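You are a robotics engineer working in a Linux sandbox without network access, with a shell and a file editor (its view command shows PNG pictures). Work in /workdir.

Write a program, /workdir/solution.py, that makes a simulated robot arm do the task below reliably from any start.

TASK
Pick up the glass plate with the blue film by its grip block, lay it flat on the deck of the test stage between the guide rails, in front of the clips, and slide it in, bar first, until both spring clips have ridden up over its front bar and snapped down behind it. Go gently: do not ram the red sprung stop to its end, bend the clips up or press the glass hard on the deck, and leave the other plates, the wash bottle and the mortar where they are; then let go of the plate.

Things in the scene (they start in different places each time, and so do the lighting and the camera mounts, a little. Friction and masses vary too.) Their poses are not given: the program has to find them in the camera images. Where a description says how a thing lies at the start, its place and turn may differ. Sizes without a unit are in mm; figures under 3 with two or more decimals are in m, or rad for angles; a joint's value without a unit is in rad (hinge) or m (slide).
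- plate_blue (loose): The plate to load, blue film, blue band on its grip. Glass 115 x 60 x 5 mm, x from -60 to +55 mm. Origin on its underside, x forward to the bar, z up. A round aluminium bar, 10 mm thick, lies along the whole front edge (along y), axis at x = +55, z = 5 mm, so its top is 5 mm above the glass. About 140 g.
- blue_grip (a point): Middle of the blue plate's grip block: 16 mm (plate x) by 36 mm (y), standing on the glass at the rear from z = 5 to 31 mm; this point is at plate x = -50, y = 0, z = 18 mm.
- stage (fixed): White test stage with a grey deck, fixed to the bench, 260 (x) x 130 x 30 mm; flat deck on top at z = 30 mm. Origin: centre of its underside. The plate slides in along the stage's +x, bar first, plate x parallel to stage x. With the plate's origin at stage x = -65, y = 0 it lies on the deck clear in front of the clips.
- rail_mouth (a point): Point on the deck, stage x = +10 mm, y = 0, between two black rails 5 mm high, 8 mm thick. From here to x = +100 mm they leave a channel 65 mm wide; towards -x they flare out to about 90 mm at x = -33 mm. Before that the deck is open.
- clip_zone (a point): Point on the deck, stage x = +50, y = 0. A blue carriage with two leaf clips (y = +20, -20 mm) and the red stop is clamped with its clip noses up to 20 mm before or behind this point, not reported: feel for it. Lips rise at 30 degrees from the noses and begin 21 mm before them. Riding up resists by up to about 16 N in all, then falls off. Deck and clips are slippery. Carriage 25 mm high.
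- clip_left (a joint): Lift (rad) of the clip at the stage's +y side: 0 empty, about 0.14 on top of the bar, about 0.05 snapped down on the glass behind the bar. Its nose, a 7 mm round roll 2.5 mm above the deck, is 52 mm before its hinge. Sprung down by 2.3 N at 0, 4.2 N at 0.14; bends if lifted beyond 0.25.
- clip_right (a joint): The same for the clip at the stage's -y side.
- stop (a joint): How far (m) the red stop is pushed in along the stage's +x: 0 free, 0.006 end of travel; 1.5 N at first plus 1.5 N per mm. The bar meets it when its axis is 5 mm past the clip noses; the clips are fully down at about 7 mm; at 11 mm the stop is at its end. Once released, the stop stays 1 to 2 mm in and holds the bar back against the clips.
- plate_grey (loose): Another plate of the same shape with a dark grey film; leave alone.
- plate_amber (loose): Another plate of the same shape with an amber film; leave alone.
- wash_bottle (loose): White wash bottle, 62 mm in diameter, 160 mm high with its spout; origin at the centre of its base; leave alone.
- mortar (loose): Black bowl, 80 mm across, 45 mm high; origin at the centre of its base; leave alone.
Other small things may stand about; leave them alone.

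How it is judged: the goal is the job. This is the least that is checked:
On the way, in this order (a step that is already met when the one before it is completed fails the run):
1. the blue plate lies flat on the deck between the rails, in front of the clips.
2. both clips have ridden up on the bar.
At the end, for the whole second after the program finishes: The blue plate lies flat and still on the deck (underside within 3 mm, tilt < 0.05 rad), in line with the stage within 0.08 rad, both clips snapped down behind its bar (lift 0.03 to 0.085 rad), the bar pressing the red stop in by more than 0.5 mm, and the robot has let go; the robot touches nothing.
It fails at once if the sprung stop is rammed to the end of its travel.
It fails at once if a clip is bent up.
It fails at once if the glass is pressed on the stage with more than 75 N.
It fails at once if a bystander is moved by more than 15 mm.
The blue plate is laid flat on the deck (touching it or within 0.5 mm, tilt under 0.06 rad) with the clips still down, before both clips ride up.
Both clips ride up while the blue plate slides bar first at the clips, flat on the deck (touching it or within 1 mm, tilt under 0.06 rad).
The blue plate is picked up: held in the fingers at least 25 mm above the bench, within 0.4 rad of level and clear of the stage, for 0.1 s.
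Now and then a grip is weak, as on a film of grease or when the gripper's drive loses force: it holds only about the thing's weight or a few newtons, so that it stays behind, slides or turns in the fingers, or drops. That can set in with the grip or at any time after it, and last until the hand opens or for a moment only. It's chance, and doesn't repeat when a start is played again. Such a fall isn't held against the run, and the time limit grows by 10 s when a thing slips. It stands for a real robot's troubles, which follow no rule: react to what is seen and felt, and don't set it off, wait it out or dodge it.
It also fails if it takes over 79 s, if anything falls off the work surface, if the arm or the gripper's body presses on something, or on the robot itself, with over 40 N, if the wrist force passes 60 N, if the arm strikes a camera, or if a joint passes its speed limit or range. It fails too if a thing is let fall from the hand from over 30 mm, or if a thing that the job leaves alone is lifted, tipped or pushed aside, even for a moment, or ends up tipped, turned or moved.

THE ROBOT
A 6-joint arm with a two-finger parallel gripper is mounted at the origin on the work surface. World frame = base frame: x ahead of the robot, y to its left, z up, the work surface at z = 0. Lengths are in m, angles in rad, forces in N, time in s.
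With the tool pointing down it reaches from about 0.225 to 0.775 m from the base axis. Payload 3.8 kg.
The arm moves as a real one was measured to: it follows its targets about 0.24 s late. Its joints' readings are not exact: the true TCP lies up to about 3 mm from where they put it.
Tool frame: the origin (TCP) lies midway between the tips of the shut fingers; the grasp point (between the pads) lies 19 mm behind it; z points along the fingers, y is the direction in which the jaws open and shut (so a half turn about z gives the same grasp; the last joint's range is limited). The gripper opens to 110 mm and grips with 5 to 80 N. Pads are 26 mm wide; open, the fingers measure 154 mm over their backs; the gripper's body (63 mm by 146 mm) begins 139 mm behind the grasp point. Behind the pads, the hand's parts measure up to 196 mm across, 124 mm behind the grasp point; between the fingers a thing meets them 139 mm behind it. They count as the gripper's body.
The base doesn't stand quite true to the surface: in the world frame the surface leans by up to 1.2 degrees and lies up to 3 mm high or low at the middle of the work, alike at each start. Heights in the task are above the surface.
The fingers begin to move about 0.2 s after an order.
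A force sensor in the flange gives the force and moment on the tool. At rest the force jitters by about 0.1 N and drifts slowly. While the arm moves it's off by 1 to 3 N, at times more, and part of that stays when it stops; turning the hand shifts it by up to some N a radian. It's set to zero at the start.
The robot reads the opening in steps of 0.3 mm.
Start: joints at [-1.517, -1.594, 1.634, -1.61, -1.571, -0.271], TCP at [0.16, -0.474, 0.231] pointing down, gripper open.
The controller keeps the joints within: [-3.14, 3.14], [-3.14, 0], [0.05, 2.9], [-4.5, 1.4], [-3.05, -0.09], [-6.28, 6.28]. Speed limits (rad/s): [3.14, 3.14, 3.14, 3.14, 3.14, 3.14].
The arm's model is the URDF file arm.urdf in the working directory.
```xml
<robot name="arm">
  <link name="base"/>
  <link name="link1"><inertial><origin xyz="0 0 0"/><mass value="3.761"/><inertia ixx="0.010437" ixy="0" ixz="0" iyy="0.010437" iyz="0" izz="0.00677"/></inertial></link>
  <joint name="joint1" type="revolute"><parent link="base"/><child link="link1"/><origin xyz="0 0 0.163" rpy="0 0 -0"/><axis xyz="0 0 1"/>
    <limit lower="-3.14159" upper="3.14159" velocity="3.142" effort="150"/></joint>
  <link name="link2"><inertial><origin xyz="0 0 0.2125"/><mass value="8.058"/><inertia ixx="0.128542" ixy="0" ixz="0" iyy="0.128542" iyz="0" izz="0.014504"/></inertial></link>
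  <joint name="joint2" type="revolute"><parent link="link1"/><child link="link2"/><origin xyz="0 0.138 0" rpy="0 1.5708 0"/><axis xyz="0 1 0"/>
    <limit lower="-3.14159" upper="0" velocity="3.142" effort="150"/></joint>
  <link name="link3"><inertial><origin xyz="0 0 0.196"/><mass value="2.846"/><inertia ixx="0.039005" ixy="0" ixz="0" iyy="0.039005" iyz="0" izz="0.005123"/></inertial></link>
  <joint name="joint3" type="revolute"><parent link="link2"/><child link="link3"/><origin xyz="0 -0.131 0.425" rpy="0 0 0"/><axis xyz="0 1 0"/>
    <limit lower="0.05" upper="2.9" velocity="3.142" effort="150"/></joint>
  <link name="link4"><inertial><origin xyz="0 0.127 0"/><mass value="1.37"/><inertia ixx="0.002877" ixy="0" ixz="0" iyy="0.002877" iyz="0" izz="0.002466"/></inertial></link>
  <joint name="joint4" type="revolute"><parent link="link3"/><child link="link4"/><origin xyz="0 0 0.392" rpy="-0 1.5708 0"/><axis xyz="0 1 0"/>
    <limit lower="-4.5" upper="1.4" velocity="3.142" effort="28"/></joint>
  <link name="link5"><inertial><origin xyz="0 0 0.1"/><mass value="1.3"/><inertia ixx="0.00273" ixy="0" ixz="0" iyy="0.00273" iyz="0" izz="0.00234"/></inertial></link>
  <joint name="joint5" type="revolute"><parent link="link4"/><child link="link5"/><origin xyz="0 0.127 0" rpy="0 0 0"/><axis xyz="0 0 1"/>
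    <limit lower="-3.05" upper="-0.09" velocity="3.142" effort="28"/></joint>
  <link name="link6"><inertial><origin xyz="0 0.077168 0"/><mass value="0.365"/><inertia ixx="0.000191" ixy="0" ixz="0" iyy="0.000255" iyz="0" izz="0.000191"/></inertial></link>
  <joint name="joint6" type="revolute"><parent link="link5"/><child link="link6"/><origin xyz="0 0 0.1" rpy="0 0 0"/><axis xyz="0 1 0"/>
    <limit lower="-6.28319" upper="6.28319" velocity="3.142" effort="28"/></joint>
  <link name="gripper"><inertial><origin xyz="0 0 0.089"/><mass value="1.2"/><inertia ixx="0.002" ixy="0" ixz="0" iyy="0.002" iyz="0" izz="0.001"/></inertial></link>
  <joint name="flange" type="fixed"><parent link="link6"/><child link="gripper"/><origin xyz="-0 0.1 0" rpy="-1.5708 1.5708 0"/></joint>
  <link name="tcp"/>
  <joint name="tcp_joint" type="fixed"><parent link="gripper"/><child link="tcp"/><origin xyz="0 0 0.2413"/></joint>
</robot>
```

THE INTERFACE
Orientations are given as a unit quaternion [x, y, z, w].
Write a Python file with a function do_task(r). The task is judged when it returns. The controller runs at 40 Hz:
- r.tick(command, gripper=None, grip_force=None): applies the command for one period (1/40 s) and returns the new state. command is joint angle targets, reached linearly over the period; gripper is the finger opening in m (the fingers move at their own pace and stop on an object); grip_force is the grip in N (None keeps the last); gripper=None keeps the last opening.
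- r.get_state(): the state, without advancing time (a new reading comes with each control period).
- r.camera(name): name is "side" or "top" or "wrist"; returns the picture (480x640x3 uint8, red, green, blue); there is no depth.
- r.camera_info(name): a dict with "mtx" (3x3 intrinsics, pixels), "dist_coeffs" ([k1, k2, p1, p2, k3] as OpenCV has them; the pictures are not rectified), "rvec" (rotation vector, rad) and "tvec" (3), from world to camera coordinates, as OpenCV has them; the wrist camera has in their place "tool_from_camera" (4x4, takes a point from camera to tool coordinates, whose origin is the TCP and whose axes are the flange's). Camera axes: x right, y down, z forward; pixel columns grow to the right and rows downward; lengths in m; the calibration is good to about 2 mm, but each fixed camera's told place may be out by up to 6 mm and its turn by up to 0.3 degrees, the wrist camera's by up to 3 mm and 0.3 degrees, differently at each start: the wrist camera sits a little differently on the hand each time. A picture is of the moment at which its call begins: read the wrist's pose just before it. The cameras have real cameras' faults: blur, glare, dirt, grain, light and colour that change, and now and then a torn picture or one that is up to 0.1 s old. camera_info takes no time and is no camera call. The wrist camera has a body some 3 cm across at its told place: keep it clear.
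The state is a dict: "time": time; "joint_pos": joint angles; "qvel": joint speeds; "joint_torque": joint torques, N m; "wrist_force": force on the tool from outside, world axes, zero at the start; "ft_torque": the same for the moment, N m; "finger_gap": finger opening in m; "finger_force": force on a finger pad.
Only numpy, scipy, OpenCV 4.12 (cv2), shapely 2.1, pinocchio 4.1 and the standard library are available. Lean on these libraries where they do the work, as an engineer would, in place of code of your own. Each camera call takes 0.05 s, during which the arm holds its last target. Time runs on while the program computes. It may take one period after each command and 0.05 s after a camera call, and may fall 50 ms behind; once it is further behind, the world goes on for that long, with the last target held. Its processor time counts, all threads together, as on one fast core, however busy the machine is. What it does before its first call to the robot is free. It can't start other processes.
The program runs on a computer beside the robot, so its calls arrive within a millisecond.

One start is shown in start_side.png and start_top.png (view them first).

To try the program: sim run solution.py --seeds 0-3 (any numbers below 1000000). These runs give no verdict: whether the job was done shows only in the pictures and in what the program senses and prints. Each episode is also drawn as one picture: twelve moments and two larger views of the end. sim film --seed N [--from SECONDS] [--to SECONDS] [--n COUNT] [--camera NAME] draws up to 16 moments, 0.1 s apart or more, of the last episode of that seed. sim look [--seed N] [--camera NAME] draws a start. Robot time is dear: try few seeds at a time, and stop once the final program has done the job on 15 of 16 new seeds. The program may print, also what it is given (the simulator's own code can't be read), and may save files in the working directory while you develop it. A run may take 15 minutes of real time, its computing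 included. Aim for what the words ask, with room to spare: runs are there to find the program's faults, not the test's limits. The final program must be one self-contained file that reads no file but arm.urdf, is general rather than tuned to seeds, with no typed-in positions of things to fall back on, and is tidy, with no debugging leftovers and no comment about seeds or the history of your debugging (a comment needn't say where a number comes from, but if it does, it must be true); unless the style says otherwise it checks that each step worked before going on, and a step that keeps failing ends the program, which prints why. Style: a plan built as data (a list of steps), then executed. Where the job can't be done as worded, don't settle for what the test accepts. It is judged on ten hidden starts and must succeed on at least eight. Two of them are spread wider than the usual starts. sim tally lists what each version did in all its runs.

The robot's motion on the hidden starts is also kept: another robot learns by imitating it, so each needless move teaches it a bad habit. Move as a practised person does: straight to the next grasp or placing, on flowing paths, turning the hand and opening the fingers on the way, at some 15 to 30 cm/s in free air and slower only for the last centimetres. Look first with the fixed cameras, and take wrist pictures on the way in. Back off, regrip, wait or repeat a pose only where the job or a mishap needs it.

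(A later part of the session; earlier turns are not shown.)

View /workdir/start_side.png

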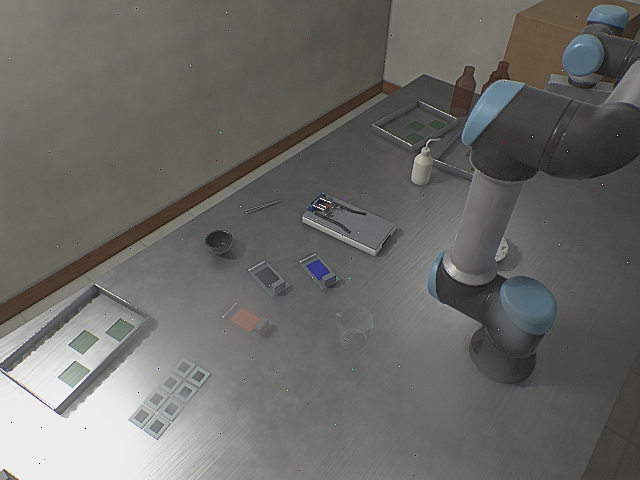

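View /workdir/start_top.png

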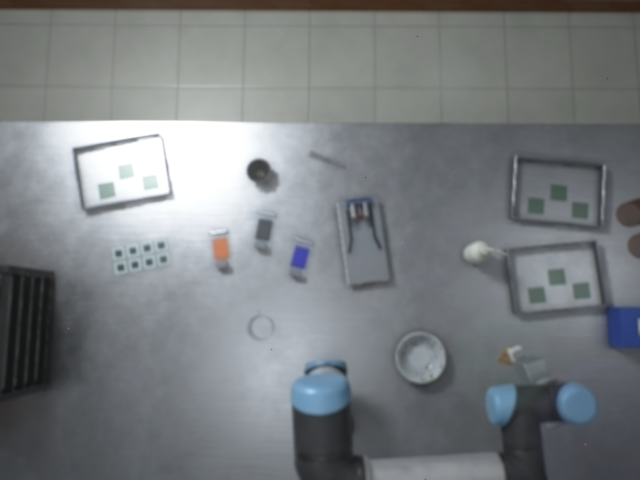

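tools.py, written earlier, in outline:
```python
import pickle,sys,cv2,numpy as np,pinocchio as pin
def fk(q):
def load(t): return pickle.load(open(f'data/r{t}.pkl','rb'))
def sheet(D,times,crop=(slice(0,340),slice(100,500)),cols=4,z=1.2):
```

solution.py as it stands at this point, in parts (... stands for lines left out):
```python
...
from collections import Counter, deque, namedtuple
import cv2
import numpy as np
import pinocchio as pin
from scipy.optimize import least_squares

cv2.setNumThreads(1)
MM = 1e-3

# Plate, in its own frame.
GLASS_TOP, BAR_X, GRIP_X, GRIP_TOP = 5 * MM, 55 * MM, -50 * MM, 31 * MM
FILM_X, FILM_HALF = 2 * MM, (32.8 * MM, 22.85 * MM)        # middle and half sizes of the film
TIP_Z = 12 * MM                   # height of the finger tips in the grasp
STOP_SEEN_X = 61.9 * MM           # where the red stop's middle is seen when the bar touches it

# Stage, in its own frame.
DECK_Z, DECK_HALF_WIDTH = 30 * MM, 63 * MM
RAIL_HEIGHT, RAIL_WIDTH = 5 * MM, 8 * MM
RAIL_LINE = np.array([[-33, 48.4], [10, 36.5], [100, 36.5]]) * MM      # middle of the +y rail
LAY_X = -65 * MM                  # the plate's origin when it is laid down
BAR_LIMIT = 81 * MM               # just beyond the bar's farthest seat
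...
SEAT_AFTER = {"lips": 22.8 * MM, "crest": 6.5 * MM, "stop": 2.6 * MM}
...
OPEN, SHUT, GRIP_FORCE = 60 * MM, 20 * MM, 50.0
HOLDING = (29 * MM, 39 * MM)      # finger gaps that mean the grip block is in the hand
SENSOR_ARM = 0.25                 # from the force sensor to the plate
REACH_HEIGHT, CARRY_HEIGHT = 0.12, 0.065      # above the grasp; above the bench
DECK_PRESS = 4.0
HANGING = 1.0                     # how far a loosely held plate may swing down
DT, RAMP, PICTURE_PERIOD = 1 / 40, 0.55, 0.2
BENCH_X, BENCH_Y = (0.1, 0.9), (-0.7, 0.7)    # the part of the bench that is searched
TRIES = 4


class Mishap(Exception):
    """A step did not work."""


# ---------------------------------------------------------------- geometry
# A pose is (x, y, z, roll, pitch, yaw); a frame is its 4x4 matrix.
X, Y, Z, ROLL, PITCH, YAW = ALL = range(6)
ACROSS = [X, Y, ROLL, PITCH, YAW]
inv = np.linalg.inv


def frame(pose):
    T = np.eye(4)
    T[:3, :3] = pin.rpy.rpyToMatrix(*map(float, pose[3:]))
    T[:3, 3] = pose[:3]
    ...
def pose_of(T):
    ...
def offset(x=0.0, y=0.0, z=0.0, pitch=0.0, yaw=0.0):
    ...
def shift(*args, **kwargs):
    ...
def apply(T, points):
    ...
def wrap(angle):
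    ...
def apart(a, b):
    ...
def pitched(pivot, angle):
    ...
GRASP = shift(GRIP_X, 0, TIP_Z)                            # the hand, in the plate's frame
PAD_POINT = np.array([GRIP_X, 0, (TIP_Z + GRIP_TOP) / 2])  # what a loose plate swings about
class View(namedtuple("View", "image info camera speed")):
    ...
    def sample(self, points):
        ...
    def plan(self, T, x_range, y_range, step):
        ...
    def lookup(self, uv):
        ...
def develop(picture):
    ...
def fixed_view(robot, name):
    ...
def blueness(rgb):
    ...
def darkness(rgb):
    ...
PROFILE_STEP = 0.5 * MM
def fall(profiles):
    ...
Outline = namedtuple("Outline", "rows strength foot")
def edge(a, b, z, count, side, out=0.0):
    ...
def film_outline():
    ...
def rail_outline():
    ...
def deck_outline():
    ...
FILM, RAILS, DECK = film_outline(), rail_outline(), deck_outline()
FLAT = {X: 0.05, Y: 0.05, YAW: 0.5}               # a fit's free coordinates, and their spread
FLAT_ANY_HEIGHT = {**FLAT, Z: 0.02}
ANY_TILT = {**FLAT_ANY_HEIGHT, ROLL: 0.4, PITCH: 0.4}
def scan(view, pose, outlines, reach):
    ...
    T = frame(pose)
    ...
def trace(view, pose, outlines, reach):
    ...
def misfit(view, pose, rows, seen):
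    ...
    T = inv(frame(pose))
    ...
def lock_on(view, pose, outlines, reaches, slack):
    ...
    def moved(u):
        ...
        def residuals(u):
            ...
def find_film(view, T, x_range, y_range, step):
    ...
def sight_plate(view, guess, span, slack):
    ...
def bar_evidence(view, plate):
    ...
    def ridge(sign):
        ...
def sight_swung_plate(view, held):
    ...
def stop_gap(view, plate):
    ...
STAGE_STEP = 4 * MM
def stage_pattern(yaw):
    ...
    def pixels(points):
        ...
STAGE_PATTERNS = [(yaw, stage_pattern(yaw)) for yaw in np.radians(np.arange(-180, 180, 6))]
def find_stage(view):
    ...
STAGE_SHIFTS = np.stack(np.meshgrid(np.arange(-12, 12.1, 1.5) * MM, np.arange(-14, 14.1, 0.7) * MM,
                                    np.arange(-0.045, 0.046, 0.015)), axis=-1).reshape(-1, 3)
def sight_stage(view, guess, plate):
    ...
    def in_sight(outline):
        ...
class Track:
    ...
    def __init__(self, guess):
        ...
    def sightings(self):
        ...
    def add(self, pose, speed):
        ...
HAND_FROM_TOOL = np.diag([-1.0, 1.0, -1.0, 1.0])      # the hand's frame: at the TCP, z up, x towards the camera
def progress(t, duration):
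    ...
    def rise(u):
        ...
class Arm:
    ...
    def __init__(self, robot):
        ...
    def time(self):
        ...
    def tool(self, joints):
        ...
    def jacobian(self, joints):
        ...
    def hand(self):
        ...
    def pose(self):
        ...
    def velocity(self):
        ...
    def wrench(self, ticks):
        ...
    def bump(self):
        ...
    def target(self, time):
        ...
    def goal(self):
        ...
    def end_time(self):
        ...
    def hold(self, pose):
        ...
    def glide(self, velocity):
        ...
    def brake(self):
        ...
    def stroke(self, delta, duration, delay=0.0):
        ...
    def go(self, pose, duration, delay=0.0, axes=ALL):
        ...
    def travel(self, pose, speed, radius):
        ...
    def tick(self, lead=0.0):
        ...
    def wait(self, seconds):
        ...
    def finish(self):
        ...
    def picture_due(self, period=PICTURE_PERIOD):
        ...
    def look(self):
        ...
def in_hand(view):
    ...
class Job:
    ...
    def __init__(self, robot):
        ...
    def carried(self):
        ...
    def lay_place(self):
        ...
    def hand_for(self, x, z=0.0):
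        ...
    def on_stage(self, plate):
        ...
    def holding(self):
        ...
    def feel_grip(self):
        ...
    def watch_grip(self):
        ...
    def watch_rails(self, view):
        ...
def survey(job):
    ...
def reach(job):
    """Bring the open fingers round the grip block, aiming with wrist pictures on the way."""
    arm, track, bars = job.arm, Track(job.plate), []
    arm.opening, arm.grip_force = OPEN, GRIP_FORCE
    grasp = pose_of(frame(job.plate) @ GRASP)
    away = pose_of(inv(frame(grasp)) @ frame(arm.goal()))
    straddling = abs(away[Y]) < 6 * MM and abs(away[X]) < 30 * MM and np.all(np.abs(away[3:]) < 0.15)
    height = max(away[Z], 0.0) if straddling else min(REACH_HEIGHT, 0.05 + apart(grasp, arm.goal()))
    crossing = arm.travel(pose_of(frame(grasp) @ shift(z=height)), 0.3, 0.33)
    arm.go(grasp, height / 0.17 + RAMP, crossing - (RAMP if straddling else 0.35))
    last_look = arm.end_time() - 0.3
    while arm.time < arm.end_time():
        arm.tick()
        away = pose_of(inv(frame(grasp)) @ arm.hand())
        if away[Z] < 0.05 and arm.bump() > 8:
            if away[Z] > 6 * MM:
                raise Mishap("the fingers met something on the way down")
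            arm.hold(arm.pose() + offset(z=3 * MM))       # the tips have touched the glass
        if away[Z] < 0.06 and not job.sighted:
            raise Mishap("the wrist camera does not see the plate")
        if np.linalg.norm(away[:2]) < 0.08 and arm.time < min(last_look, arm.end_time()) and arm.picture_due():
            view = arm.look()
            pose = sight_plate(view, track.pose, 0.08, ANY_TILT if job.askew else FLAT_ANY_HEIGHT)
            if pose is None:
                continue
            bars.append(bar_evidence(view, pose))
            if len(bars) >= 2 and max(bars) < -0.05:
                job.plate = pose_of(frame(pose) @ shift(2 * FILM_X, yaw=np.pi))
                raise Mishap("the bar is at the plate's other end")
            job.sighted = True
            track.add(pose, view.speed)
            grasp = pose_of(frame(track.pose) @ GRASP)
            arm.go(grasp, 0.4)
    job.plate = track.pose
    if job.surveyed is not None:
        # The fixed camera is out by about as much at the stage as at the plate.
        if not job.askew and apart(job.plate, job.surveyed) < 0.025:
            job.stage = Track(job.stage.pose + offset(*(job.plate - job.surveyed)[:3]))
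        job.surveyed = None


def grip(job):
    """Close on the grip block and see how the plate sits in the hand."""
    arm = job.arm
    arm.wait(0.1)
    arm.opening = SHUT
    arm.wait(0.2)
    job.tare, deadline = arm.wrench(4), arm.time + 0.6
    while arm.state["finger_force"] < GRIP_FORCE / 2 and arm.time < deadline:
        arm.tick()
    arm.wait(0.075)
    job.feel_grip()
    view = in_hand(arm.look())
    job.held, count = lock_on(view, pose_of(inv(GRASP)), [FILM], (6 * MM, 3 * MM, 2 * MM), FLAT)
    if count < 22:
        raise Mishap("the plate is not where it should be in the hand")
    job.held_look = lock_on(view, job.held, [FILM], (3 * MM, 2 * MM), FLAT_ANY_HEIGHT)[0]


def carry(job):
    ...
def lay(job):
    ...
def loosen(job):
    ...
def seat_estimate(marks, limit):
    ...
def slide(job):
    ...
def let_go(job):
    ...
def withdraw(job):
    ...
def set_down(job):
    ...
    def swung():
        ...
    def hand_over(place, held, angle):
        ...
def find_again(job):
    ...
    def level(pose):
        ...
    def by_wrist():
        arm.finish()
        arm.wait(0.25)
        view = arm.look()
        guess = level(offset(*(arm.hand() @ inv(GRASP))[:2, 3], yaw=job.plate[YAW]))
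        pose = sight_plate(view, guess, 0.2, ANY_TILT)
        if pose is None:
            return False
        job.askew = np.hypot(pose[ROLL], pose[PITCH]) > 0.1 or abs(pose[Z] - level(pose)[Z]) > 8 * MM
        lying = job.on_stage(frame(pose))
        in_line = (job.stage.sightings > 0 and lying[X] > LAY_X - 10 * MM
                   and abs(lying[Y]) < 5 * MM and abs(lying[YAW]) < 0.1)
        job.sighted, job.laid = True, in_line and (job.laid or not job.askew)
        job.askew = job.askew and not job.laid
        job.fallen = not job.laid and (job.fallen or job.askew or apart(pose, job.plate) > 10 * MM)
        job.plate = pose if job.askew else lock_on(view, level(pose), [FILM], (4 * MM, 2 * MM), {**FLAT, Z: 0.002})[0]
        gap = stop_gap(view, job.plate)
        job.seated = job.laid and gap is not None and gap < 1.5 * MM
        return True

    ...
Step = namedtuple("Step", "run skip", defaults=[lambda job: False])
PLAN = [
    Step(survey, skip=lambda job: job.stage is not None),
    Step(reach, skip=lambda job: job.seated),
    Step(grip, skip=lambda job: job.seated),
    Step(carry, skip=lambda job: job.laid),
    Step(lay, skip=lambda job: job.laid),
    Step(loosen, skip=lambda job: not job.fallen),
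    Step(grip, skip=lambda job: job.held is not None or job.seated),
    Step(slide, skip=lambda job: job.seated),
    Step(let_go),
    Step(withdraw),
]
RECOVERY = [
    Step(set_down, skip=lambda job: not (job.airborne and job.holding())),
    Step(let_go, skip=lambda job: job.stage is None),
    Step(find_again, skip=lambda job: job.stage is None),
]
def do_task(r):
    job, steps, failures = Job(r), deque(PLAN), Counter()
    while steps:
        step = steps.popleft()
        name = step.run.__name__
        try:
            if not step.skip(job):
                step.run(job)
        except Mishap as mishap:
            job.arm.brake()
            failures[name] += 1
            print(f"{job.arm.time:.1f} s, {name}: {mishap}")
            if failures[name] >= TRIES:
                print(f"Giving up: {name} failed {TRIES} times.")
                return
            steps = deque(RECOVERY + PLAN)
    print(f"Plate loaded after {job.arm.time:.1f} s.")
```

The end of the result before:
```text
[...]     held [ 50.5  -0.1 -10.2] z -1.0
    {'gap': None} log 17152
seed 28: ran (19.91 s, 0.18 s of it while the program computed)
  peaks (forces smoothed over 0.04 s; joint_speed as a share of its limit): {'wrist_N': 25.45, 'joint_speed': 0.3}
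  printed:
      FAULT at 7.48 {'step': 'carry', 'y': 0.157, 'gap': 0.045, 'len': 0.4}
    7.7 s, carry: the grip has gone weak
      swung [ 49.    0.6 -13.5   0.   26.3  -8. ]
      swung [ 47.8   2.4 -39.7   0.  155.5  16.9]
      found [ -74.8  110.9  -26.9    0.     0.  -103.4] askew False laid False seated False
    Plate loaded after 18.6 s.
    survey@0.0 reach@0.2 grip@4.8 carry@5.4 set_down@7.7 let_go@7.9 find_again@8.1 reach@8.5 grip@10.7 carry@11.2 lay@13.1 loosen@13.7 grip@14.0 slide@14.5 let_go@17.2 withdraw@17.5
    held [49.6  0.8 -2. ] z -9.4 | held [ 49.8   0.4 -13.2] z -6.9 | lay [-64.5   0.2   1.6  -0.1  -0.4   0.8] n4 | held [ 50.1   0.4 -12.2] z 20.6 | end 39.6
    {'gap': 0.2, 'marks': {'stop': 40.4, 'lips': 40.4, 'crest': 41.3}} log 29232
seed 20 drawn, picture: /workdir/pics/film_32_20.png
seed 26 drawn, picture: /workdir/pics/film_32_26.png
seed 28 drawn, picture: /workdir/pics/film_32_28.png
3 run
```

```bash
cd /workdir; python -c "
from tools import *
o=[]
for t,ts in ((3123,[7.5,8.1,10.0,12.4]),(17152,[8.2,8.7,10.6,13])):
  sheet(load(t),ts,crop=(slice(0,400),slice(80,560)),z=1); o.append(cv2.imread('m.png'))
cv2.imwrite('m.png',np.vstack(o))"; sim film --seed 20 --from 7.5 --to 8.3 --n 8 --camera wrist; cp $(ls -t pics/part*_20.png | head -1) m2.png
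```

View /workdir/m.png

View /workdir/m2.png

```text
picture: /workdir/pics/part_3_20.png
```

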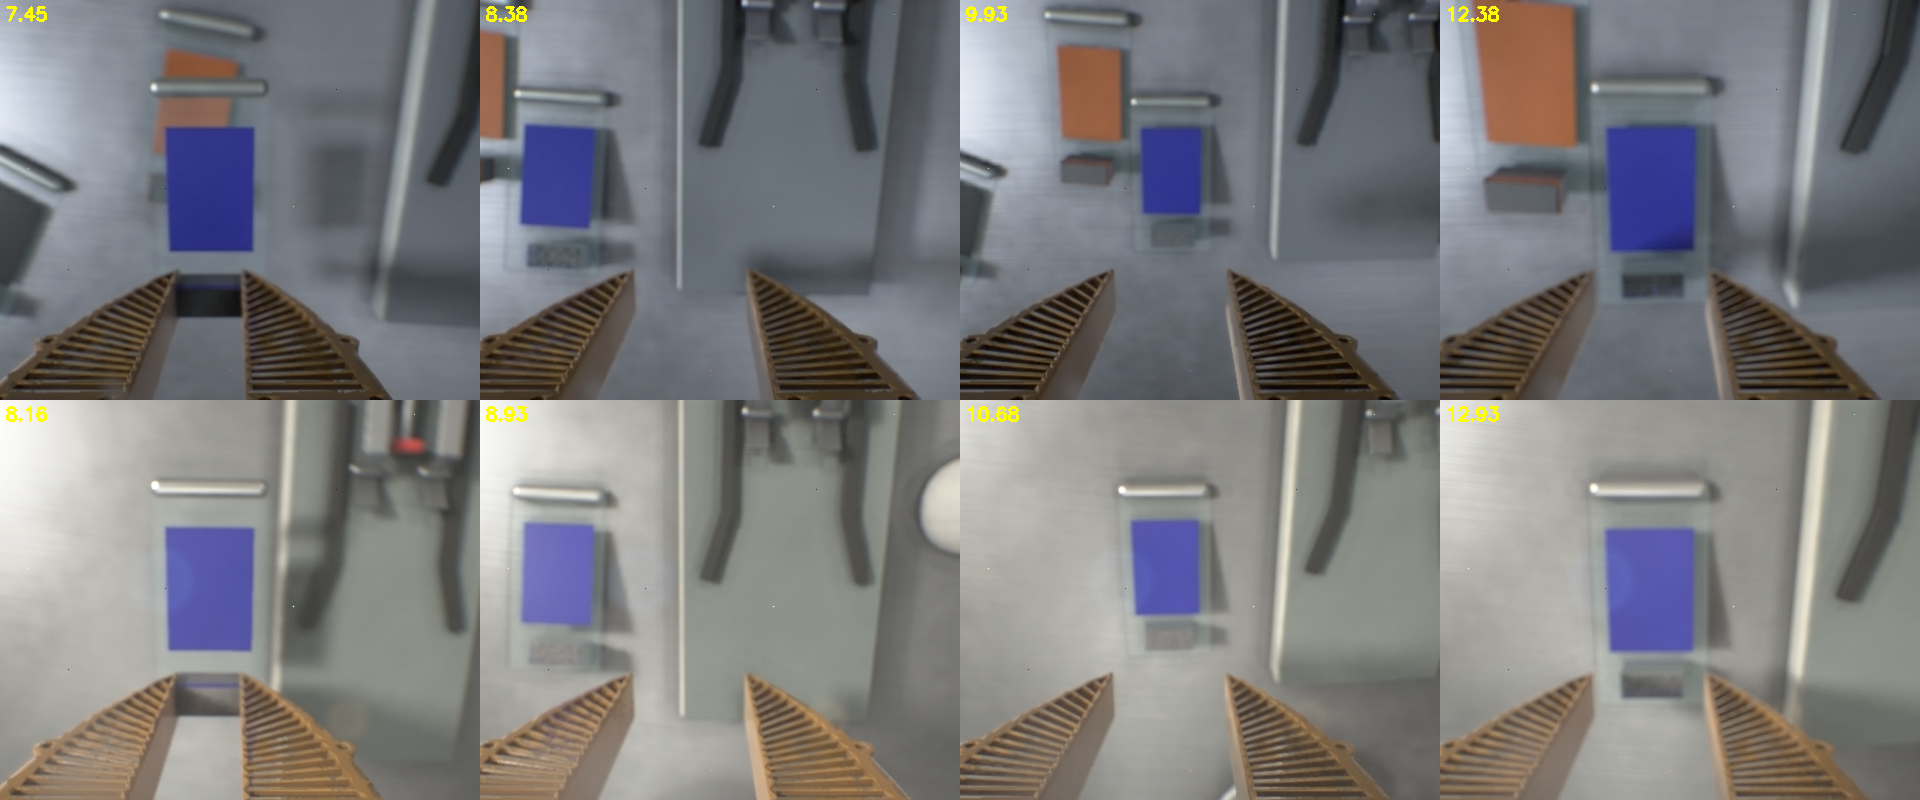

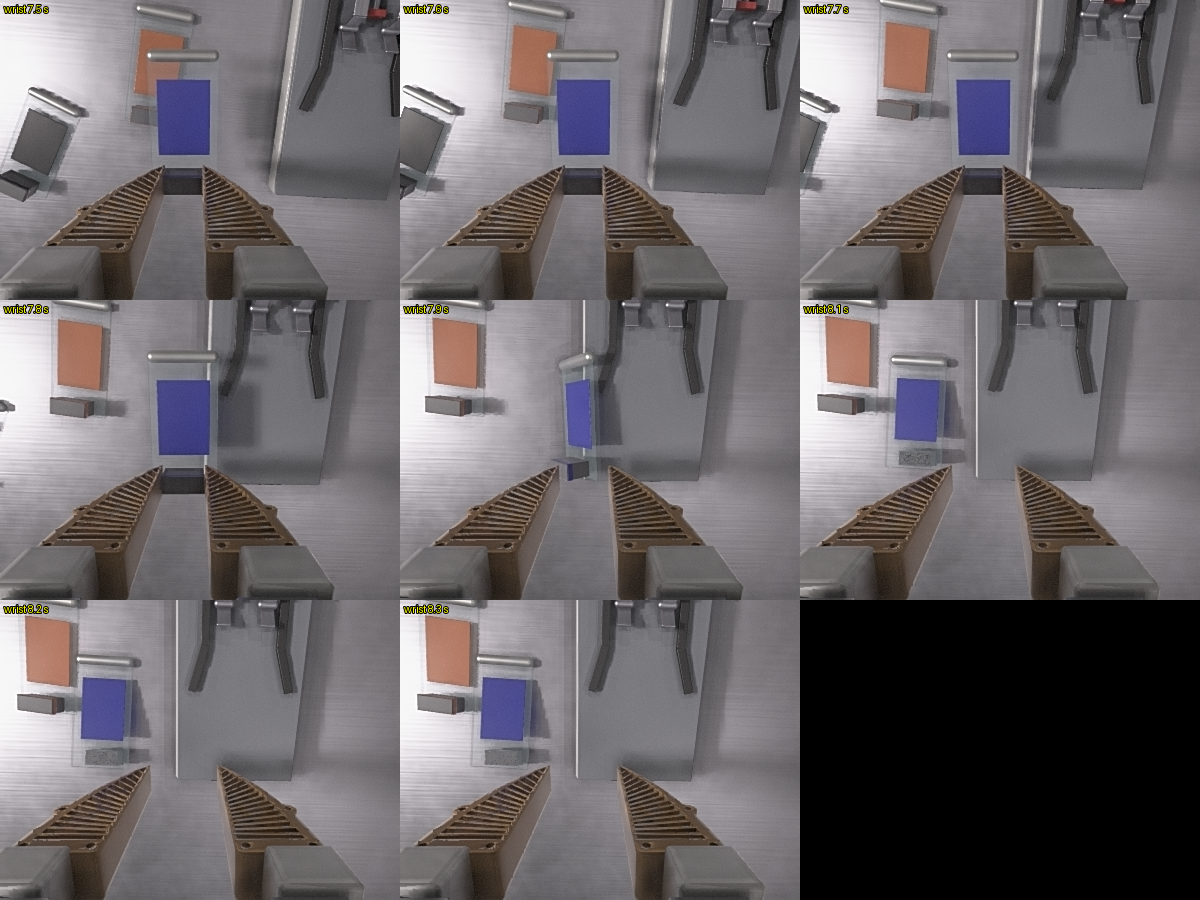

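```bash
cd /workdir; python - <<'E'
s=open('solution.py').read()
def rep(a,b):
    global s
    assert s.count(a)==1,a
    s=s.replace(a,b)
rep('''    """A step did not work."""
''','''    """A step did not work."""


class DeadEnd(Mishap):
    """A step did not work, and trying again would not help."""
''')
rep("""    arm.wait(0.075)
    job.feel_grip()
""","""    arm.wait(0.075)
    if job.askew and arm.state["finger_gap"] < HOLDING[0]:
        raise DeadEnd("no grip block on top of the fallen plate; it seems to lie upside down")
    job.feel_grip()
""")
rep("""            if failures[name] >= TRIES:
                print(f"Giving up: {name} failed {TRIES} times.")
""","""            if failures[name] >= TRIES or isinstance(mishap, DeadEnd):
                print(f"Giving up after {failures[name]} failure(s) of {name}: the plate is not loaded.")
""")
rep("TIP_Z = 12 * MM ","TIP_Z = 11 * MM ")
rep("""            job.sighted = True
            track.add""","""            if not job.askew:                 # the film's size tells its height only roughly
                pose[Z] = (pose[Z] + job.plate[Z]) / 2
            job.sighted = True
            track.add""")
rep("{**FLAT, Z: 0.002})[0]","FLAT)[0]")
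rep("abs(pose[Z] - level(pose)[Z]) > 8 * MM","abs(pose[Z] - level(pose)[Z]) > 10 * MM")
rep("ACROSS = [X, Y, ROLL, PITCH, YAW]\n","")
open('solution.py','w').write(s)
E
sed -n '/the steps/,$p' solution.py; awk 'length>125' solution.py
```

```text
wrist force finds the deck and the clips. PLAN lists the steps; after a mishap RECOVERY runs.
"""
from collections import Counter, deque, namedtuple

import cv2
import numpy as np
import pinocchio as pin
from scipy.optimize import least_squares

cv2.setNumThreads(1)
MM = 1e-3

# Plate, in its own frame.
GLASS_TOP, BAR_X, GRIP_X, GRIP_TOP = 5 * MM, 55 * MM, -50 * MM, 31 * MM
FILM_X, FILM_HALF = 2 * MM, (32.8 * MM, 22.85 * MM)        # middle and half sizes of the film
TIP_Z = 11 * MM                   # height of the finger tips in the grasp
STOP_SEEN_X = 61.9 * MM           # where the red stop's middle is seen when the bar touches it

# Stage, in its own frame.
DECK_Z, DECK_HALF_WIDTH = 30 * MM, 63 * MM
RAIL_HEIGHT, RAIL_WIDTH = 5 * MM, 8 * MM
RAIL_LINE = np.array([[-33, 48.4], [10, 36.5], [100, 36.5]]) * MM      # middle of the +y rail
LAY_X = -65 * MM                  # the plate's origin when it is laid down
BAR_LIMIT = 81 * MM               # just beyond the bar's farthest seat
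# The bar's seat, counted from meeting the lips, from the push dying away, and from meeting the stop.
SEAT_AFTER = {"lips": 22.8 * MM, "crest": 6.5 * MM, "stop": 2.6 * MM}

# Hand and motion.
OPEN, SHUT, GRIP_FORCE = 60 * MM, 20 * MM, 50.0
HOLDING = (29 * MM, 39 * MM)      # finger gaps that mean the grip block is in the hand
SENSOR_ARM = 0.25                 # from the force sensor to the plate
REACH_HEIGHT, CARRY_HEIGHT = 0.12, 0.065      # above the grasp; above the bench
DECK_PRESS = 4.0
HANGING = 1.0                     # how far a loosely held plate may swing down
DT, RAMP, PICTURE_PERIOD = 1 / 40, 0.55, 0.2
BENCH_X, BENCH_Y = (0.1, 0.9), (-0.7, 0.7)    # the part of the bench that is searched
TRIES = 4


class Mishap(Exception):
    """A step did not work."""


class DeadEnd(Mishap):
    """A step did not work, and trying again would not help."""


# ---------------------------------------------------------------- geometry
# A pose is (x, y, z, roll, pitch, yaw); a frame is its 4x4 matrix.
X, Y, Z, ROLL, PITCH, YAW = ALL = range(6)
inv = np.linalg.inv


def frame(pose):
    T = np.eye(4)
    T[:3, :3] = pin.rpy.rpyToMatrix(*map(float, pose[3:]))
    T[:3, 3] = pose[:3]
    return T


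def pose_of(T):
    return np.r_[T[:3, 3], pin.rpy.matrixToRpy(np.ascontiguousarray(T[:3, :3]))]


def offset(x=0.0, y=0.0, z=0.0, pitch=0.0, yaw=0.0):
    return np.array([x, y, z, 0.0, pitch, yaw])


def shift(*args, **kwargs):
    return frame(offset(*args, **kwargs))


def apply(T, points):
    return points @ T[:3, :3].T + T[:3, 3]


def wrap(angle):
    return (angle + np.pi) % (2 * np.pi) - np.pi


def apart(a, b):
    """Horizontal distance between two poses."""
    return np.linalg.norm(a[:2] - b[:2])


def pitched(pivot, angle):
    """Turn about the y axis through a point; a positive angle lowers +x."""
    return shift(*pivot, pitch=angle) @ shift(*-np.asarray(pivot))


GRASP = shift(GRIP_X, 0, TIP_Z)                            # the hand, in the plate's frame
PAD_POINT = np.array([GRIP_X, 0, (TIP_Z + GRIP_TOP) / 2])  # what a loose plate swings about


# -------------------------------------------------------------- perception
class View(namedtuple("View", "image info camera speed")):
    """A picture, its camera's frame, and how fast the camera moved."""

    def sample(self, points):
        """Colours at 3-D points (rows, columns, 3); NaN outside the picture."""
        local = apply(inv(self.camera), points.reshape(-1, 3))
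        uv = cv2.projectPoints(local, np.zeros(3), np.zeros(3), self.info["mtx"], self.info["dist_coeffs"])[0]
        return self.lookup(uv.reshape(len(points), -1, 2).astype(np.float32))

    def plan(self, T, x_range, y_range, step):
        """The picture redrawn on the xy plane of frame T: columns along x, rows along y."""
        M = inv(self.camera) @ T @ shift(x_range[0], y_range[0])
        homography = np.c_[M[:3, 0] * step, M[:3, 1] * step, M[:3, 3]]
        size = (round(np.ptp(x_range) / step) + 1, round(np.ptp(y_range) / step) + 1)
        return self.lookup(cv2.initUndistortRectifyMap(self.info["mtx"], self.info["dist_coeffs"], inv(homography),
                                                       np.eye(3), size, cv2.CV_32FC2)[0])

    def lookup(self, uv):
        return cv2.remap(self.image, uv, None, cv2.INTER_LINEAR, borderValue=(np.nan,) * 3)


def develop(picture):
    """Float picture without hot pixels, scaled so that the bench is grey and about 1."""
    grey = np.median(picture[::8, ::8].reshape(-1, 3), axis=0) + 1.0
    return cv2.transform(cv2.medianBlur(picture, 3).astype(np.float32), np.diag(1 / grey))


def fixed_view(robot, name):
    info, T = robot.camera_info(name), np.eye(4)
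    T[:3, :3], T[:3, 3] = cv2.Rodrigues(np.asarray(info["rvec"], float))[0], info["tvec"]
    return View(develop(robot.camera(name)), info, inv(T), 0.0)


def blueness(rgb):
    return rgb[..., 2] - np.maximum(rgb[..., 0], rgb[..., 1])


def darkness(rgb):
    return -np.log(rgb.mean(axis=-1) + 0.05)


PROFILE_STEP = 0.5 * MM


def fall(profiles):
    """How fast each row falls, per mm."""
    return -np.gradient(cv2.GaussianBlur(profiles, (5, 1), 1.2), axis=1) * MM / PROFILE_STEP


# An outline has rows (point, outward normal), a measure of edge strength along the normals
# (1 = just credible), and the height at which a side that faces the camera ends, if it has one.
Outline = namedtuple("Outline", "rows strength foot")


def edge(a, b, z, count, side, out=0.0):
    """Outline rows along a-b; side +1 puts the normal to the left; `out` moves them along it."""
    a, b = np.asarray(a, float), np.asarray(b, float)
    along = (b - a) / np.linalg.norm(b - a)
    normal = side * np.array([-along[1], along[0]])
    points = a + np.outer((np.arange(count) + 0.5) / count, b - a) + out * normal
    return np.c_[points, np.full(count, z), np.tile([*normal, 0.0], (count, 1))]


def film_outline():
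    (hx, hy), trim, rows = FILM_HALF, 3 * MM, []
    for s in (1, -1):
        rows.append(edge((FILM_X + s * hx, trim - hy), (FILM_X + s * hx, hy - trim), GLASS_TOP, 10, -s))
        rows.append(edge((FILM_X - hx + trim, s * hy), (FILM_X + hx - trim, s * hy), GLASS_TOP, 10, s))
    return Outline(np.vstack(rows), lambda rgb: fall(blueness(rgb)) / 0.02, None)


def rail_outline():
    top, rows = DECK_Z + RAIL_HEIGHT, []
    for s in (1, -1):
        tip, knee, end = RAIL_LINE * (1, s)
        for side in (1, -1):
            rows += [edge(tip, knee, top, 8, side, RAIL_WIDTH / 2), edge(knee, end, top, 12, side, RAIL_WIDTH / 2)]
        across = np.array([tip[1] - knee[1], knee[0] - tip[0]]) * 2.5 * MM / np.linalg.norm(knee - tip)
        rows.append(edge(tip - across, tip + across, top, 5, 1))
    return Outline(np.vstack(rows), lambda rgb: fall(darkness(rgb)) / 0.025, DECK_Z)


def deck_outline():
    rows = [edge((-0.11, s * DECK_HALF_WIDTH), (0.07, s * DECK_HALF_WIDTH), DECK_Z, 26, s) for s in (1, -1)]
    return Outline(np.vstack(rows), lambda rgb: np.linalg.norm(fall(np.log(rgb + 0.05)), axis=-1) / 0.025, None)


FILM, RAILS, DECK = film_outline(), rail_outline(), deck_outline()
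FLAT = {X: 0.05, Y: 0.05, YAW: 0.5}               # a fit's free coordinates, and their spread
FLAT_ANY_HEIGHT = {**FLAT, Z: 0.02}
ANY_TILT = {**FLAT_ANY_HEIGHT, ROLL: 0.4, PITCH: 0.4}


def scan(view, pose, outlines, reach):
    """Edge strength across the outlines at pose: (rows, distances along the normals, strengths)."""
    T = frame(pose)
    eye = apply(inv(T), view.camera[:3, 3])
    count = round(reach / PROFILE_STEP) + 4
    distances = np.arange(-count, count + 1) * PROFILE_STEP
    parts = []
    for outline in outlines:
        rows = outline.rows.copy()
        if outline.foot is not None:
            rows[np.sum((eye - rows[:, :3]) * rows[:, 3:], axis=1) > 0, 2] = outline.foot
        colours = view.sample(apply(T, rows[:, None, :3] + distances[:, None] * rows[:, None, 3:]))
        parts.append((rows, np.nan_to_num(outline.strength(colours))[:, 3:-3]))
    rows, strengths = map(np.vstack, zip(*parts))
    return rows, distances[3:-3], strengths


def trace(view, pose, outlines, reach):
    """The strongest edge near each outline point: (rows, the points seen, in the view's frame)."""
    rows, distances, strengths = scan(view, pose, outlines, reach)
    k = strengths[:, 1:-1].argmax(axis=1) + 1
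    a, b, c = (strengths[np.arange(len(rows)), k + i] for i in (-1, 0, 1))
    distance = distances[k] + PROFILE_STEP * np.clip((a - c) / (2 * (a - 2 * b + c) - 1e-9), -1, 1)
    good = (b > 1) & (b >= a) & (b >= c)
    return rows[good], apply(frame(pose), rows[:, :3] + distance[:, None] * rows[:, 3:])[good]


def misfit(view, pose, rows, seen):
    """Distance of each traced edge from the outline at pose, along its normal."""
    T = inv(frame(pose))
    eye, seen = apply(T, view.camera[:3, 3]), apply(T, seen)
    hit = eye + (seen - eye) * (rows[:, 2:3] - eye[2]) / (seen[:, 2:] - eye[2])
    return np.sum((hit - rows[:, :3]) * rows[:, 3:], axis=1)


def lock_on(view, pose, outlines, reaches, slack):
    """Pull a pose onto the edges in a view, in narrowing passes: (pose, number of edges that agree)."""
    free, spread, start = list(slack), np.array(list(slack.values())), pose

    def moved(u):
        result = start.copy()
        result[free] += u * spread
        return result

    u = np.zeros(len(free))
    for reach in reaches:
        rows, seen = trace(view, pose, outlines, reach)
        if len(rows) < 12:
            return pose, 0

        def residuals(u):
            e = misfit(view, moved(u), rows, seen) / (reach / 4)
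            return np.r_[np.sign(e) * np.sqrt(np.log1p(e * e)), u]

        u = least_squares(residuals, u, method="lm", x_scale="jac", xtol=1e-4, ftol=1e-4, max_nfev=120).x
        pose = moved(u)
    return pose, int(np.sum(np.abs(misfit(view, pose, rows, seen)) < reaches[-1] / 2))


def find_film(view, T, x_range, y_range, step):
    """The most film-like blue patch on the xy plane of frame T: (quality, the plate's pose).

    Of the plate's two possible headings it gives the one nearer to T's x axis."""
    rgb = view.plan(T @ shift(z=GLASS_TOP), x_range, y_range, step)
    blue = cv2.GaussianBlur(np.nan_to_num(blueness(rgb) / (rgb[..., 2] + 0.15)), (0, 0), 1.0)
    wide, narrow = (np.ones((round(size / step) | 1,) * 2, np.uint8) for size in (80 * MM, 20 * MM))
    blue = cv2.morphologyEx(np.maximum(blue, -0.05), cv2.MORPH_TOPHAT, wide)
    core, best = cv2.erode(blue, narrow), (0.0, None)
    for _ in range(4):
        _, level, _, (column, row) = cv2.minMaxLoc(core)
        if level < 0.06:
            break
        labels = cv2.connectedComponents((blue > 0.55 * level).astype(np.uint8))[1]
        patch = labels == labels[row, column]
        core[patch] = 0
        points = np.argwhere(patch)[:, ::-1] * step + (x_range[0], y_range[0])
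        variances, axes = np.linalg.eigh(np.cov(points.T))
        half = np.sqrt(3 * variances[::-1] + 1e-12)
        quality = level * np.exp(-np.sum(np.log(half / FILM_HALF) ** 2) / 0.1)
        if quality > best[0]:
            heading = wrap(2 * np.arctan2(axes[1, 1], axes[0, 1])) / 2
            best = (quality, pose_of(T @ shift(*points.mean(axis=0), yaw=heading) @ shift(-FILM_X)))
    return best


def sight_plate(view, guess, span, slack):
    """The plate's pose from a wrist picture, within `span` of a guess; None if it is not seen."""
    quality, pose = find_film(view, frame(guess), (-span, span), (-span, span), 2 * MM)
    if quality < 0.04:
        return None
    pose, count = lock_on(view, pose, [FILM], (6 * MM, 3 * MM, 2 * MM), slack)
    return pose if count >= 26 else None


def bar_evidence(view, plate):
    """How much more the front end than the rear end shows a bar across the whole width."""
    def ridge(sign):
        T = frame(plate) @ shift(FILM_X + sign * (BAR_X - FILM_X), 0, GLASS_TOP)
        strip = darkness(view.plan(T, (-7 * MM, 7 * MM), (-26 * MM, 27 * MM), MM))
        bands = np.diff(strip, axis=1).reshape(6, 9, -1).mean(axis=1)
        return np.sqrt(np.maximum(np.min(bands @ bands.mean(axis=0)), 0.0))
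    return np.nan_to_num(ridge(1) - ridge(-1))


def sight_swung_plate(view, held):
    """The pose in the hand of a plate that has swung or slid from `held`; None if it is not seen."""
    poses = [frame(held) @ shift(x, 0, z) @ pitched(PAD_POINT, angle) for angle in np.arange(0, 1.4, 0.05)
             for x in (-5 * MM, 0, 5 * MM) for z in np.arange(0, -20, -4) * MM]
    rows = FILM.rows[::2]
    inside, outside = (blueness(view.sample(np.array([apply(T, rows[:, :3] + out * rows[:, 3:]) for T in poses])))
                       for out in (-3 * MM, 3 * MM))
    best = poses[np.argmax(np.nan_to_num(inside - outside).mean(axis=1))]
    pose, count = lock_on(view, pose_of(best), [FILM], (4 * MM, 2 * MM), {X: 0.01, Y: 0.005, Z: 0.01, PITCH: 0.1, YAW: 0.05})
    return pose if count >= 20 else None


def stop_gap(view, plate):
    """How far the red stop is ahead of the plate's bar; None if it is not seen there."""
    step, x_range, y_range = 0.5 * MM, (50 * MM, 100 * MM), (-15 * MM, 15 * MM)
    rgb = view.plan(frame(plate) @ shift(z=10 * MM), x_range, y_range, step)
    red = np.nan_to_num(rgb[..., 0] - np.maximum(rgb[..., 1], rgb[..., 2]))
    _, level, _, (column, row) = cv2.minMaxLoc(cv2.blur(red, (5, 15)))
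    if level < 0.15:
        return None
    labels = cv2.connectedComponents((red > level / 2).astype(np.uint8))[1]
    rows, columns = np.nonzero(labels == labels[row, column])
    whole = 3 * MM < np.ptp(columns) * step < 10 * MM and 9 * MM < np.ptp(rows) * step < 22 * MM
    return x_range[0] + columns.mean() * step - STOP_SEEN_X if whole else None


STAGE_STEP = 4 * MM


def stage_pattern(yaw):
    """Pattern of the dark rails on the plain deck, centred on the stage's origin."""
    half, turn = round(0.145 / STAGE_STEP), shift(yaw=yaw)[:2, :2]

    def pixels(points):
        return np.round((points @ turn.T / STAGE_STEP + half) * 16).astype(np.int32)

    rails, deck = np.zeros((2, 2 * half + 1, 2 * half + 1), np.uint8)
    cv2.polylines(rails, [pixels(RAIL_LINE * (1, s)) for s in (1, -1)], False, 255, 1, cv2.LINE_AA, 4)
    cv2.fillPoly(deck, [pixels(np.array([[-120, -56], [5, -56], [5, 56], [-120, 56]]) * MM)], 255, cv2.LINE_AA, 4)
    rails, deck = rails.astype(np.float32), deck.astype(np.float32)
    rails *= 1 + 2 * deck / 255
    deck *= cv2.dilate(rails, np.ones((3, 3))) == 0
    return rails / rails.sum() - 2 * deck / deck.sum()


STAGE_PATTERNS = [(yaw, stage_pattern(yaw)) for yaw in np.radians(np.arange(-180, 180, 6))]


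def find_stage(view):
    """Best match of the rails anywhere on the bench: (quality, the stage's pose)."""
    dark = darkness(view.plan(shift(z=DECK_Z + RAIL_HEIGHT / 2), BENCH_X, BENCH_Y, STAGE_STEP))
    ridges = cv2.morphologyEx(np.nan_to_num(dark), cv2.MORPH_TOPHAT, np.ones((5, 5), np.uint8))
    ridges = np.minimum(ridges / 0.3, 1)
    matches = [(cv2.minMaxLoc(cv2.filter2D(ridges, -1, pattern, borderType=cv2.BORDER_CONSTANT)), yaw)
< truncated lines 347-616 >
...   job.plate, job.surveyed, job.stage = plate, plate, Track(stage)


def reach(job):
    """Bring the open fingers round the grip block, aiming with wrist pictures on the way."""
    arm, track, bars = job.arm, Track(job.plate), []
    arm.opening, arm.grip_force = OPEN, GRIP_FORCE
    grasp = pose_of(frame(job.plate) @ GRASP)
    away = pose_of(inv(frame(grasp)) @ frame(arm.goal()))
    straddling = abs(away[Y]) < 6 * MM and abs(away[X]) < 30 * MM and np.all(np.abs(away[3:]) < 0.15)
    height = max(away[Z], 0.0) if straddling else min(REACH_HEIGHT, 0.05 + apart(grasp, arm.goal()))
    crossing = arm.travel(pose_of(frame(grasp) @ shift(z=height)), 0.3, 0.33)
    arm.go(grasp, height / 0.17 + RAMP, crossing - (RAMP if straddling else 0.35))
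    last_look = arm.end_time() - 0.3
    while arm.time < arm.end_time():
        arm.tick()
        away = pose_of(inv(frame(grasp)) @ arm.hand())
        if away[Z] < 0.05 and arm.bump() > 8:
            if away[Z] > 6 * MM:
                raise Mishap("the fingers met something on the way down")
            arm.hold(arm.pose() + offset(z=3 * MM))       # the tips have touched the glass
        if away[Z] < 0.06 and not job.sighted:
            raise Mishap("the wrist camera does not see the plate")
        if np.linalg.norm(away[:2]) < 0.08 and arm.time < min(last_look, arm.end_time()) and arm.picture_due():
            view = arm.look()
            pose = sight_plate(view, track.pose, 0.08, ANY_TILT if job.askew else FLAT_ANY_HEIGHT)
            if pose is None:
                continue
            bars.append(bar_evidence(view, pose))
            if len(bars) >= 2 and max(bars) < -0.05:
                job.plate = pose_of(frame(pose) @ shift(2 * FILM_X, yaw=np.pi))
                raise Mishap("the bar is at the plate's other end")
            if not job.askew:                 # the film's size tells its height only roughly
                pose[Z] = (pose[Z] + job.plate[Z]) / 2
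            job.sighted = True
            track.add(pose, view.speed)
            grasp = pose_of(frame(track.pose) @ GRASP)
            arm.go(grasp, 0.4)
    job.plate = track.pose
    if job.surveyed is not None:
        # The fixed camera is out by about as much at the stage as at the plate.
        if not job.askew and apart(job.plate, job.surveyed) < 0.025:
            job.stage = Track(job.stage.pose + offset(*(job.plate - job.surveyed)[:3]))
        job.surveyed = None


def grip(job):
    """Close on the grip block and see how the plate sits in the hand."""
    arm = job.arm
    arm.wait(0.1)
    arm.opening = SHUT
    arm.wait(0.2)
    job.tare, deadline = arm.wrench(4), arm.time + 0.6
    while arm.state["finger_force"] < GRIP_FORCE / 2 and arm.time < deadline:
        arm.tick()
    arm.wait(0.075)
    if job.askew and arm.state["finger_gap"] < HOLDING[0]:
        raise DeadEnd("no grip block on top of the fallen plate; it seems to lie upside down")
    job.feel_grip()
    view = in_hand(arm.look())
    job.held, count = lock_on(view, pose_of(inv(GRASP)), [FILM], (6 * MM, 3 * MM, 2 * MM), FLAT)
    if count < 22:
        raise Mishap("the plate is not where it should be in the hand")
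    job.held_look = lock_on(view, job.held, [FILM], (3 * MM, 2 * MM), FLAT_ANY_HEIGHT)[0]


def carry(job):
    """Lift the plate and take it to just above the deck, aiming with wrist pictures of the rails."""
    arm = job.arm
    job.airborne = True
    place = job.hand_for(LAY_X, 3 * MM)
    over = place.copy()
    over[Z] = max(job.stage.pose[Z] + CARRY_HEIGHT + TIP_Z, arm.goal()[Z] + 0.03)
    crossing = arm.travel(over, 0.27, np.inf)
    arm.go(place, 0.9, crossing - 0.25)
    end, sightings = arm.end_time() - 0.15, job.stage.sightings
    while arm.time < end or job.stage.sightings < sightings + 2:
        if arm.time > end + 1.5:
            raise Mishap("the wrist camera does not see the rails")
        arm.tick()
        job.feel_grip()
        near = apart(arm.pose(), place) < 0.04
        if near and arm.bump() > 8:
            raise Mishap("the plate met something above the deck")
        if arm.picture_due(PICTURE_PERIOD if near else 0.3):
            view = job.watch_grip()
            if near and job.watch_rails(view):
                place = job.hand_for(LAY_X, 3 * MM)
                arm.go(place, 0.4)


def lay(job):
    """Lower the plate until the deck is felt."""
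    arm = job.arm
    start, job.tare = arm.time, arm.wrench(8)
    arm.glide((0, 0, -7 * MM))
    while (arm.wrench(2) - job.tare)[Z] < 4.5:
        arm.tick()
        job.feel_grip()
        if arm.time < start + 0.3 and arm.bump() < 1.5:
            job.tare = arm.wrench(8)
        if job.on_stage(job.carried())[Z] < -15 * MM:
            raise Mishap("the deck was not felt")
    rest = arm.goal()
    rest[Z] = arm.pose()[Z] - 0.2 * MM
    arm.hold(rest)
    job.airborne = False
    job.watch_rails(job.watch_grip())
    lying = job.on_stage(job.carried())
    if abs(lying[Y]) > 3 * MM or abs(lying[YAW]) > 0.04:
        raise Mishap("the plate came down beside the stage's axis")
    job.laid = True


def loosen(job):
    """Let a plate that was picked up after a fall settle flat on the deck."""
    job.plate = job.lay_place()
    job.held, job.fallen, job.askew = None, False, False
    job.arm.opening = HOLDING[1] + 5 * MM
    job.arm.wait(0.3)


def seat_estimate(marks, limit):
    """The stage x at which the bar is seated, from the marks felt and seen so far."""
    seats = {name: x + SEAT_AFTER[name] for name, x in marks.items()}
    if abs(seats.get("lips", np.inf) - seats.get("crest", 0.0)) > 3 * MM:
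        seats.pop("lips", None)
    return np.median(list(seats.values())) if seats else limit


def slide(job):
    """Push the plate along the deck, through the clips' resistance, until they have snapped down."""
    arm, axes = job.arm, frame(job.stage.pose)[:3, :3]
    marks, peak, speed = {}, 0.0, 0.0
    job.felt_snap = False
    arm.go(job.hand_for(job.on_stage(job.carried())[X]), 0.6, axes=[X, Y, YAW])
    arm.looked = arm.time
    while True:
        job.feel_grip()
        force, moment = (arm.wrench(2) - job.tare).reshape(2, 3) @ axes
        push = (moment[Y] / SENSOR_ARM - force[X]) / 2
        bar = job.on_stage(job.carried())[X] + BAR_X
        if push > 30 or abs(force[Y]) > 25 or force[Z] > 35:
            raise Mishap("the plate is jammed")

        if "crest" in marks:
            if push > 5:                      # the clips are down and the stop pushes back
                break
        elif push > 4.5:
            marks.setdefault("lips", bar - 0.5 * MM)
            peak = max(peak, push)
        elif peak > 6 and push < 1:
            marks["crest"] = bar
        elif peak < 6:
            marks.pop("lips", None)
        if job.stop_places:
            marks["stop"] = np.quantile(job.stop_places, 0.3)
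        seat = seat_estimate(marks, job.bar_limit)
        if "crest" in marks:
            job.bar_limit = seat
        if bar > seat - 0.4 * MM:
            break

        # Slow down for the clips, lean lightly on the deck, and give way to the rails.
        cruise = 0.028 if "lips" not in marks else 0.016 if push > 0.7 * peak else 0.011
        ordered = job.on_stage(frame(arm.target(arm.time)) @ frame(job.held))[X] + BAR_X
        speed = min(speed + 0.12 * DT, cruise, max(10 * (seat + 0.3 * MM - ordered), 0.0))
        pressed = force[Z] - np.clip(force[Z], DECK_PRESS, 14 if "lips" in marks else DECK_PRESS)
        sideways = force[Y] - np.clip(force[Y], -1.5, 1.5)
        arm.glide(axes @ (speed, *np.clip(0.3 * MM * np.array([sideways, pressed]), -3 * MM, 3 * MM)))

        if "crest" not in marks and arm.picture_due(0.3):
            gap = stop_gap(in_hand(job.watch_grip()), job.held_look)
            if gap is not None and gap > 2 * MM:
                job.stop_places.append(job.on_stage(job.carried())[X] + BAR_X + gap)
        arm.tick()
    arm.hold(arm.pose())
    job.felt_snap = "crest" in marks


def let_go(job):
    """Open the fingers."""
    arm = job.arm
    if job.held is not None and job.holding():
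        job.plate = pose_of(job.carried())
    arm.opening, deadline = OPEN, arm.time + 1.5
    while arm.state["finger_gap"] < OPEN - 6 * MM:
        if arm.time > deadline:
            raise Mishap("the fingers do not open")
        arm.tick()
    job.airborne, job.held = False, None


def withdraw(job):
    """Lift the hand away, checking on the way that the bar rests against the stop."""
    arm = job.arm
    arm.stroke(offset(z=0.07), 0.9)
    for _ in range(3):
        arm.wait(0.1)
        view = arm.look()
        plate = sight_plate(view, job.plate, 0.06, FLAT_ANY_HEIGHT)
        gap = None if plate is None else stop_gap(view, plate)
        if gap is not None and gap < 1.5 * MM:
            break
    else:
        if gap is not None or not job.felt_snap:
            raise Mishap("the bar is not seen to rest against the stop")
    arm.finish()
    arm.wait(0.2)


def set_down(job):
    """Put a plate that has slipped in the fingers on the nearer free place: where it lay, or the deck."""
    arm = job.arm

    def swung():
        view = in_hand(arm.look())
        pose = sight_swung_plate(view, job.held)
        return pose_of(frame(job.held) @ pitched(PAD_POINT, HANGING)) if pose is None else pose

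    def hand_over(place, held, angle):
        """The level hand's pose when the plate, tipped by angle, has its bar on the place."""
        pads = inv(GRASP) @ shift(*PAD_POINT)
        pivot = apply(inv(frame(held)), pads[:3, 3])
        point = apply(frame(place) @ pitched((BAR_X, 0, GLASS_TOP), angle), pivot)
        return np.r_[point - pads[:3, 3], 0, 0, place[YAW]]

    here, place = pose_of(job.carried()), job.lay_place()
    if apart(job.plate, here) < (0.025 if job.askew else apart(place, here)):
        place = job.plate
    held = swung()
    if apart(place, here) < 0.025:
        if (arm.hand() @ frame(held) @ shift(GRIP_X))[2, 3] < (frame(place) @ shift(GRIP_X))[2, 3] + 4 * MM:
            job.plate, job.held = place, None     # it has not left the surface
            return
    else:
        hanging = HANGING if held[PITCH] > 0.25 or arm.state["finger_force"] < GRIP_FORCE / 2 else 0.25
        over = hand_over(place, held, hanging)
        over[Z] += job.stage.pose[Z] + 0.055 - place[Z]
        arm.travel(over, 0.15, np.inf)
        while arm.time < arm.end_time() and job.holding():
            arm.tick()
        held = swung()
    if not job.holding():
        arm.brake()
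        return

    # Bring the bar down first, then swing the grip block down about it.
    angle = max(held[PITCH], 0.0)
    path = [hand_over(place, held, a) for a in np.linspace(angle, 0, 2 + int(angle / 0.15))]
    path[0][Z] = min(path[0][Z] + 4 * MM, arm.goal()[Z])
    path[-1][Z] = min(path[-1][Z] + 4 * MM, path[0][Z])
    arm.go(path[0], np.linalg.norm((path[0] - arm.goal())[:3]) / 0.1 + 0.4)
    for pose in path[1:]:
        arm.go(pose, 0.6, max(arm.end_time() - arm.time - 0.3, 0.0))
    tare = arm.wrench(8)
    while job.holding() and (arm.wrench(2) - tare)[Z] < 8 and arm.pose()[Z] > path[-1][Z] - 8 * MM:
        if arm.time > arm.end_time():
            arm.glide((0, 0, -10 * MM))
        if arm.pose()[Z] < path[0][Z] + 3 * MM:
            arm.grip_force = 10.0             # lets the plate turn flat
        arm.tick()
    arm.hold(arm.pose())
    job.plate, job.held = place, None


def find_again(job):
    """See where the plate has come to lie: from here, from higher up, or else with a fixed camera."""
    arm, bench = job.arm, job.stage.pose[Z]

    def level(pose):
        x, y = job.on_stage(frame(pose))[:2]
        return offset(*pose[:2], bench + (DECK_Z if abs(x) < 0.13 and abs(y) < DECK_HALF_WIDTH else 0.0), yaw=pose[YAW])

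    def by_wrist():
        arm.finish()
        arm.wait(0.25)
        view = arm.look()
        guess = level(offset(*(arm.hand() @ inv(GRASP))[:2, 3], yaw=job.plate[YAW]))
        pose = sight_plate(view, guess, 0.2, ANY_TILT)
        if pose is None:
            return False
        job.askew = np.hypot(pose[ROLL], pose[PITCH]) > 0.1 or abs(pose[Z] - level(pose)[Z]) > 10 * MM
        lying = job.on_stage(frame(pose))
        in_line = (job.stage.sightings > 0 and lying[X] > LAY_X - 10 * MM
                   and abs(lying[Y]) < 5 * MM and abs(lying[YAW]) < 0.1)
        job.sighted, job.laid = True, in_line and (job.laid or not job.askew)
        job.askew = job.askew and not job.laid
        job.fallen = not job.laid and (job.fallen or job.askew or apart(pose, job.plate) > 10 * MM)
        job.plate = pose if job.askew else lock_on(view, level(pose), [FILM], (4 * MM, 2 * MM), FLAT)[0]
        gap = stop_gap(view, job.plate)
        job.seated = job.laid and gap is not None and gap < 1.5 * MM
        return True

    if by_wrist():
        return
    arm.go(offset(z=bench + 0.17), 1.0, axes=[Z, ROLL, PITCH])
    if by_wrist():
        return
    views = [fixed_view(job.robot, name) for name in ("top", "side")]
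    plane = shift(z=bench)
    quality, pose = max((find_film(view, plane, BENCH_X, BENCH_Y, 3 * MM) for view in views), key=lambda found: found[0])
    if quality < 0.1:
        raise Mishap("no camera shows the blue plate")
    job.plate, job.fallen = level(pose), True
    arm.travel(pose_of(frame(job.plate) @ GRASP @ shift(z=REACH_HEIGHT)), 0.25, 0.33)
    if not by_wrist():
        raise Mishap("the wrist camera does not see the plate")


# ---------------------------------------------------------------- the plan
Step = namedtuple("Step", "run skip", defaults=[lambda job: False])

PLAN = [
    Step(survey, skip=lambda job: job.stage is not None),
    Step(reach, skip=lambda job: job.seated),
    Step(grip, skip=lambda job: job.seated),
    Step(carry, skip=lambda job: job.laid),
    Step(lay, skip=lambda job: job.laid),
    Step(loosen, skip=lambda job: not job.fallen),
    Step(grip, skip=lambda job: job.held is not None or job.seated),
    Step(slide, skip=lambda job: job.seated),
    Step(let_go),
    Step(withdraw),
]

RECOVERY = [
    Step(set_down, skip=lambda job: not (job.airborne and job.holding())),
    Step(let_go, skip=lambda job: job.stage is None),
    Step(find_again, skip=lambda job: job.stage is None),
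]


def do_task(r):
    job, steps, failures = Job(r), deque(PLAN), Counter()
    while steps:
        step = steps.popleft()
        name = step.run.__name__
        try:
            if not step.skip(job):
                step.run(job)
        except Mishap as mishap:
            job.arm.brake()
            failures[name] += 1
            print(f"{job.arm.time:.1f} s, {name}: {mishap}")
            if failures[name] >= TRIES or isinstance(mishap, DeadEnd):
                print(f"Giving up after {failures[name]} failure(s) of {name}: the plate is not loaded.")
                return
            steps = deque(RECOVERY + PLAN)
    print(f"Plate loaded after {job.arm.time:.1f} s.")
```

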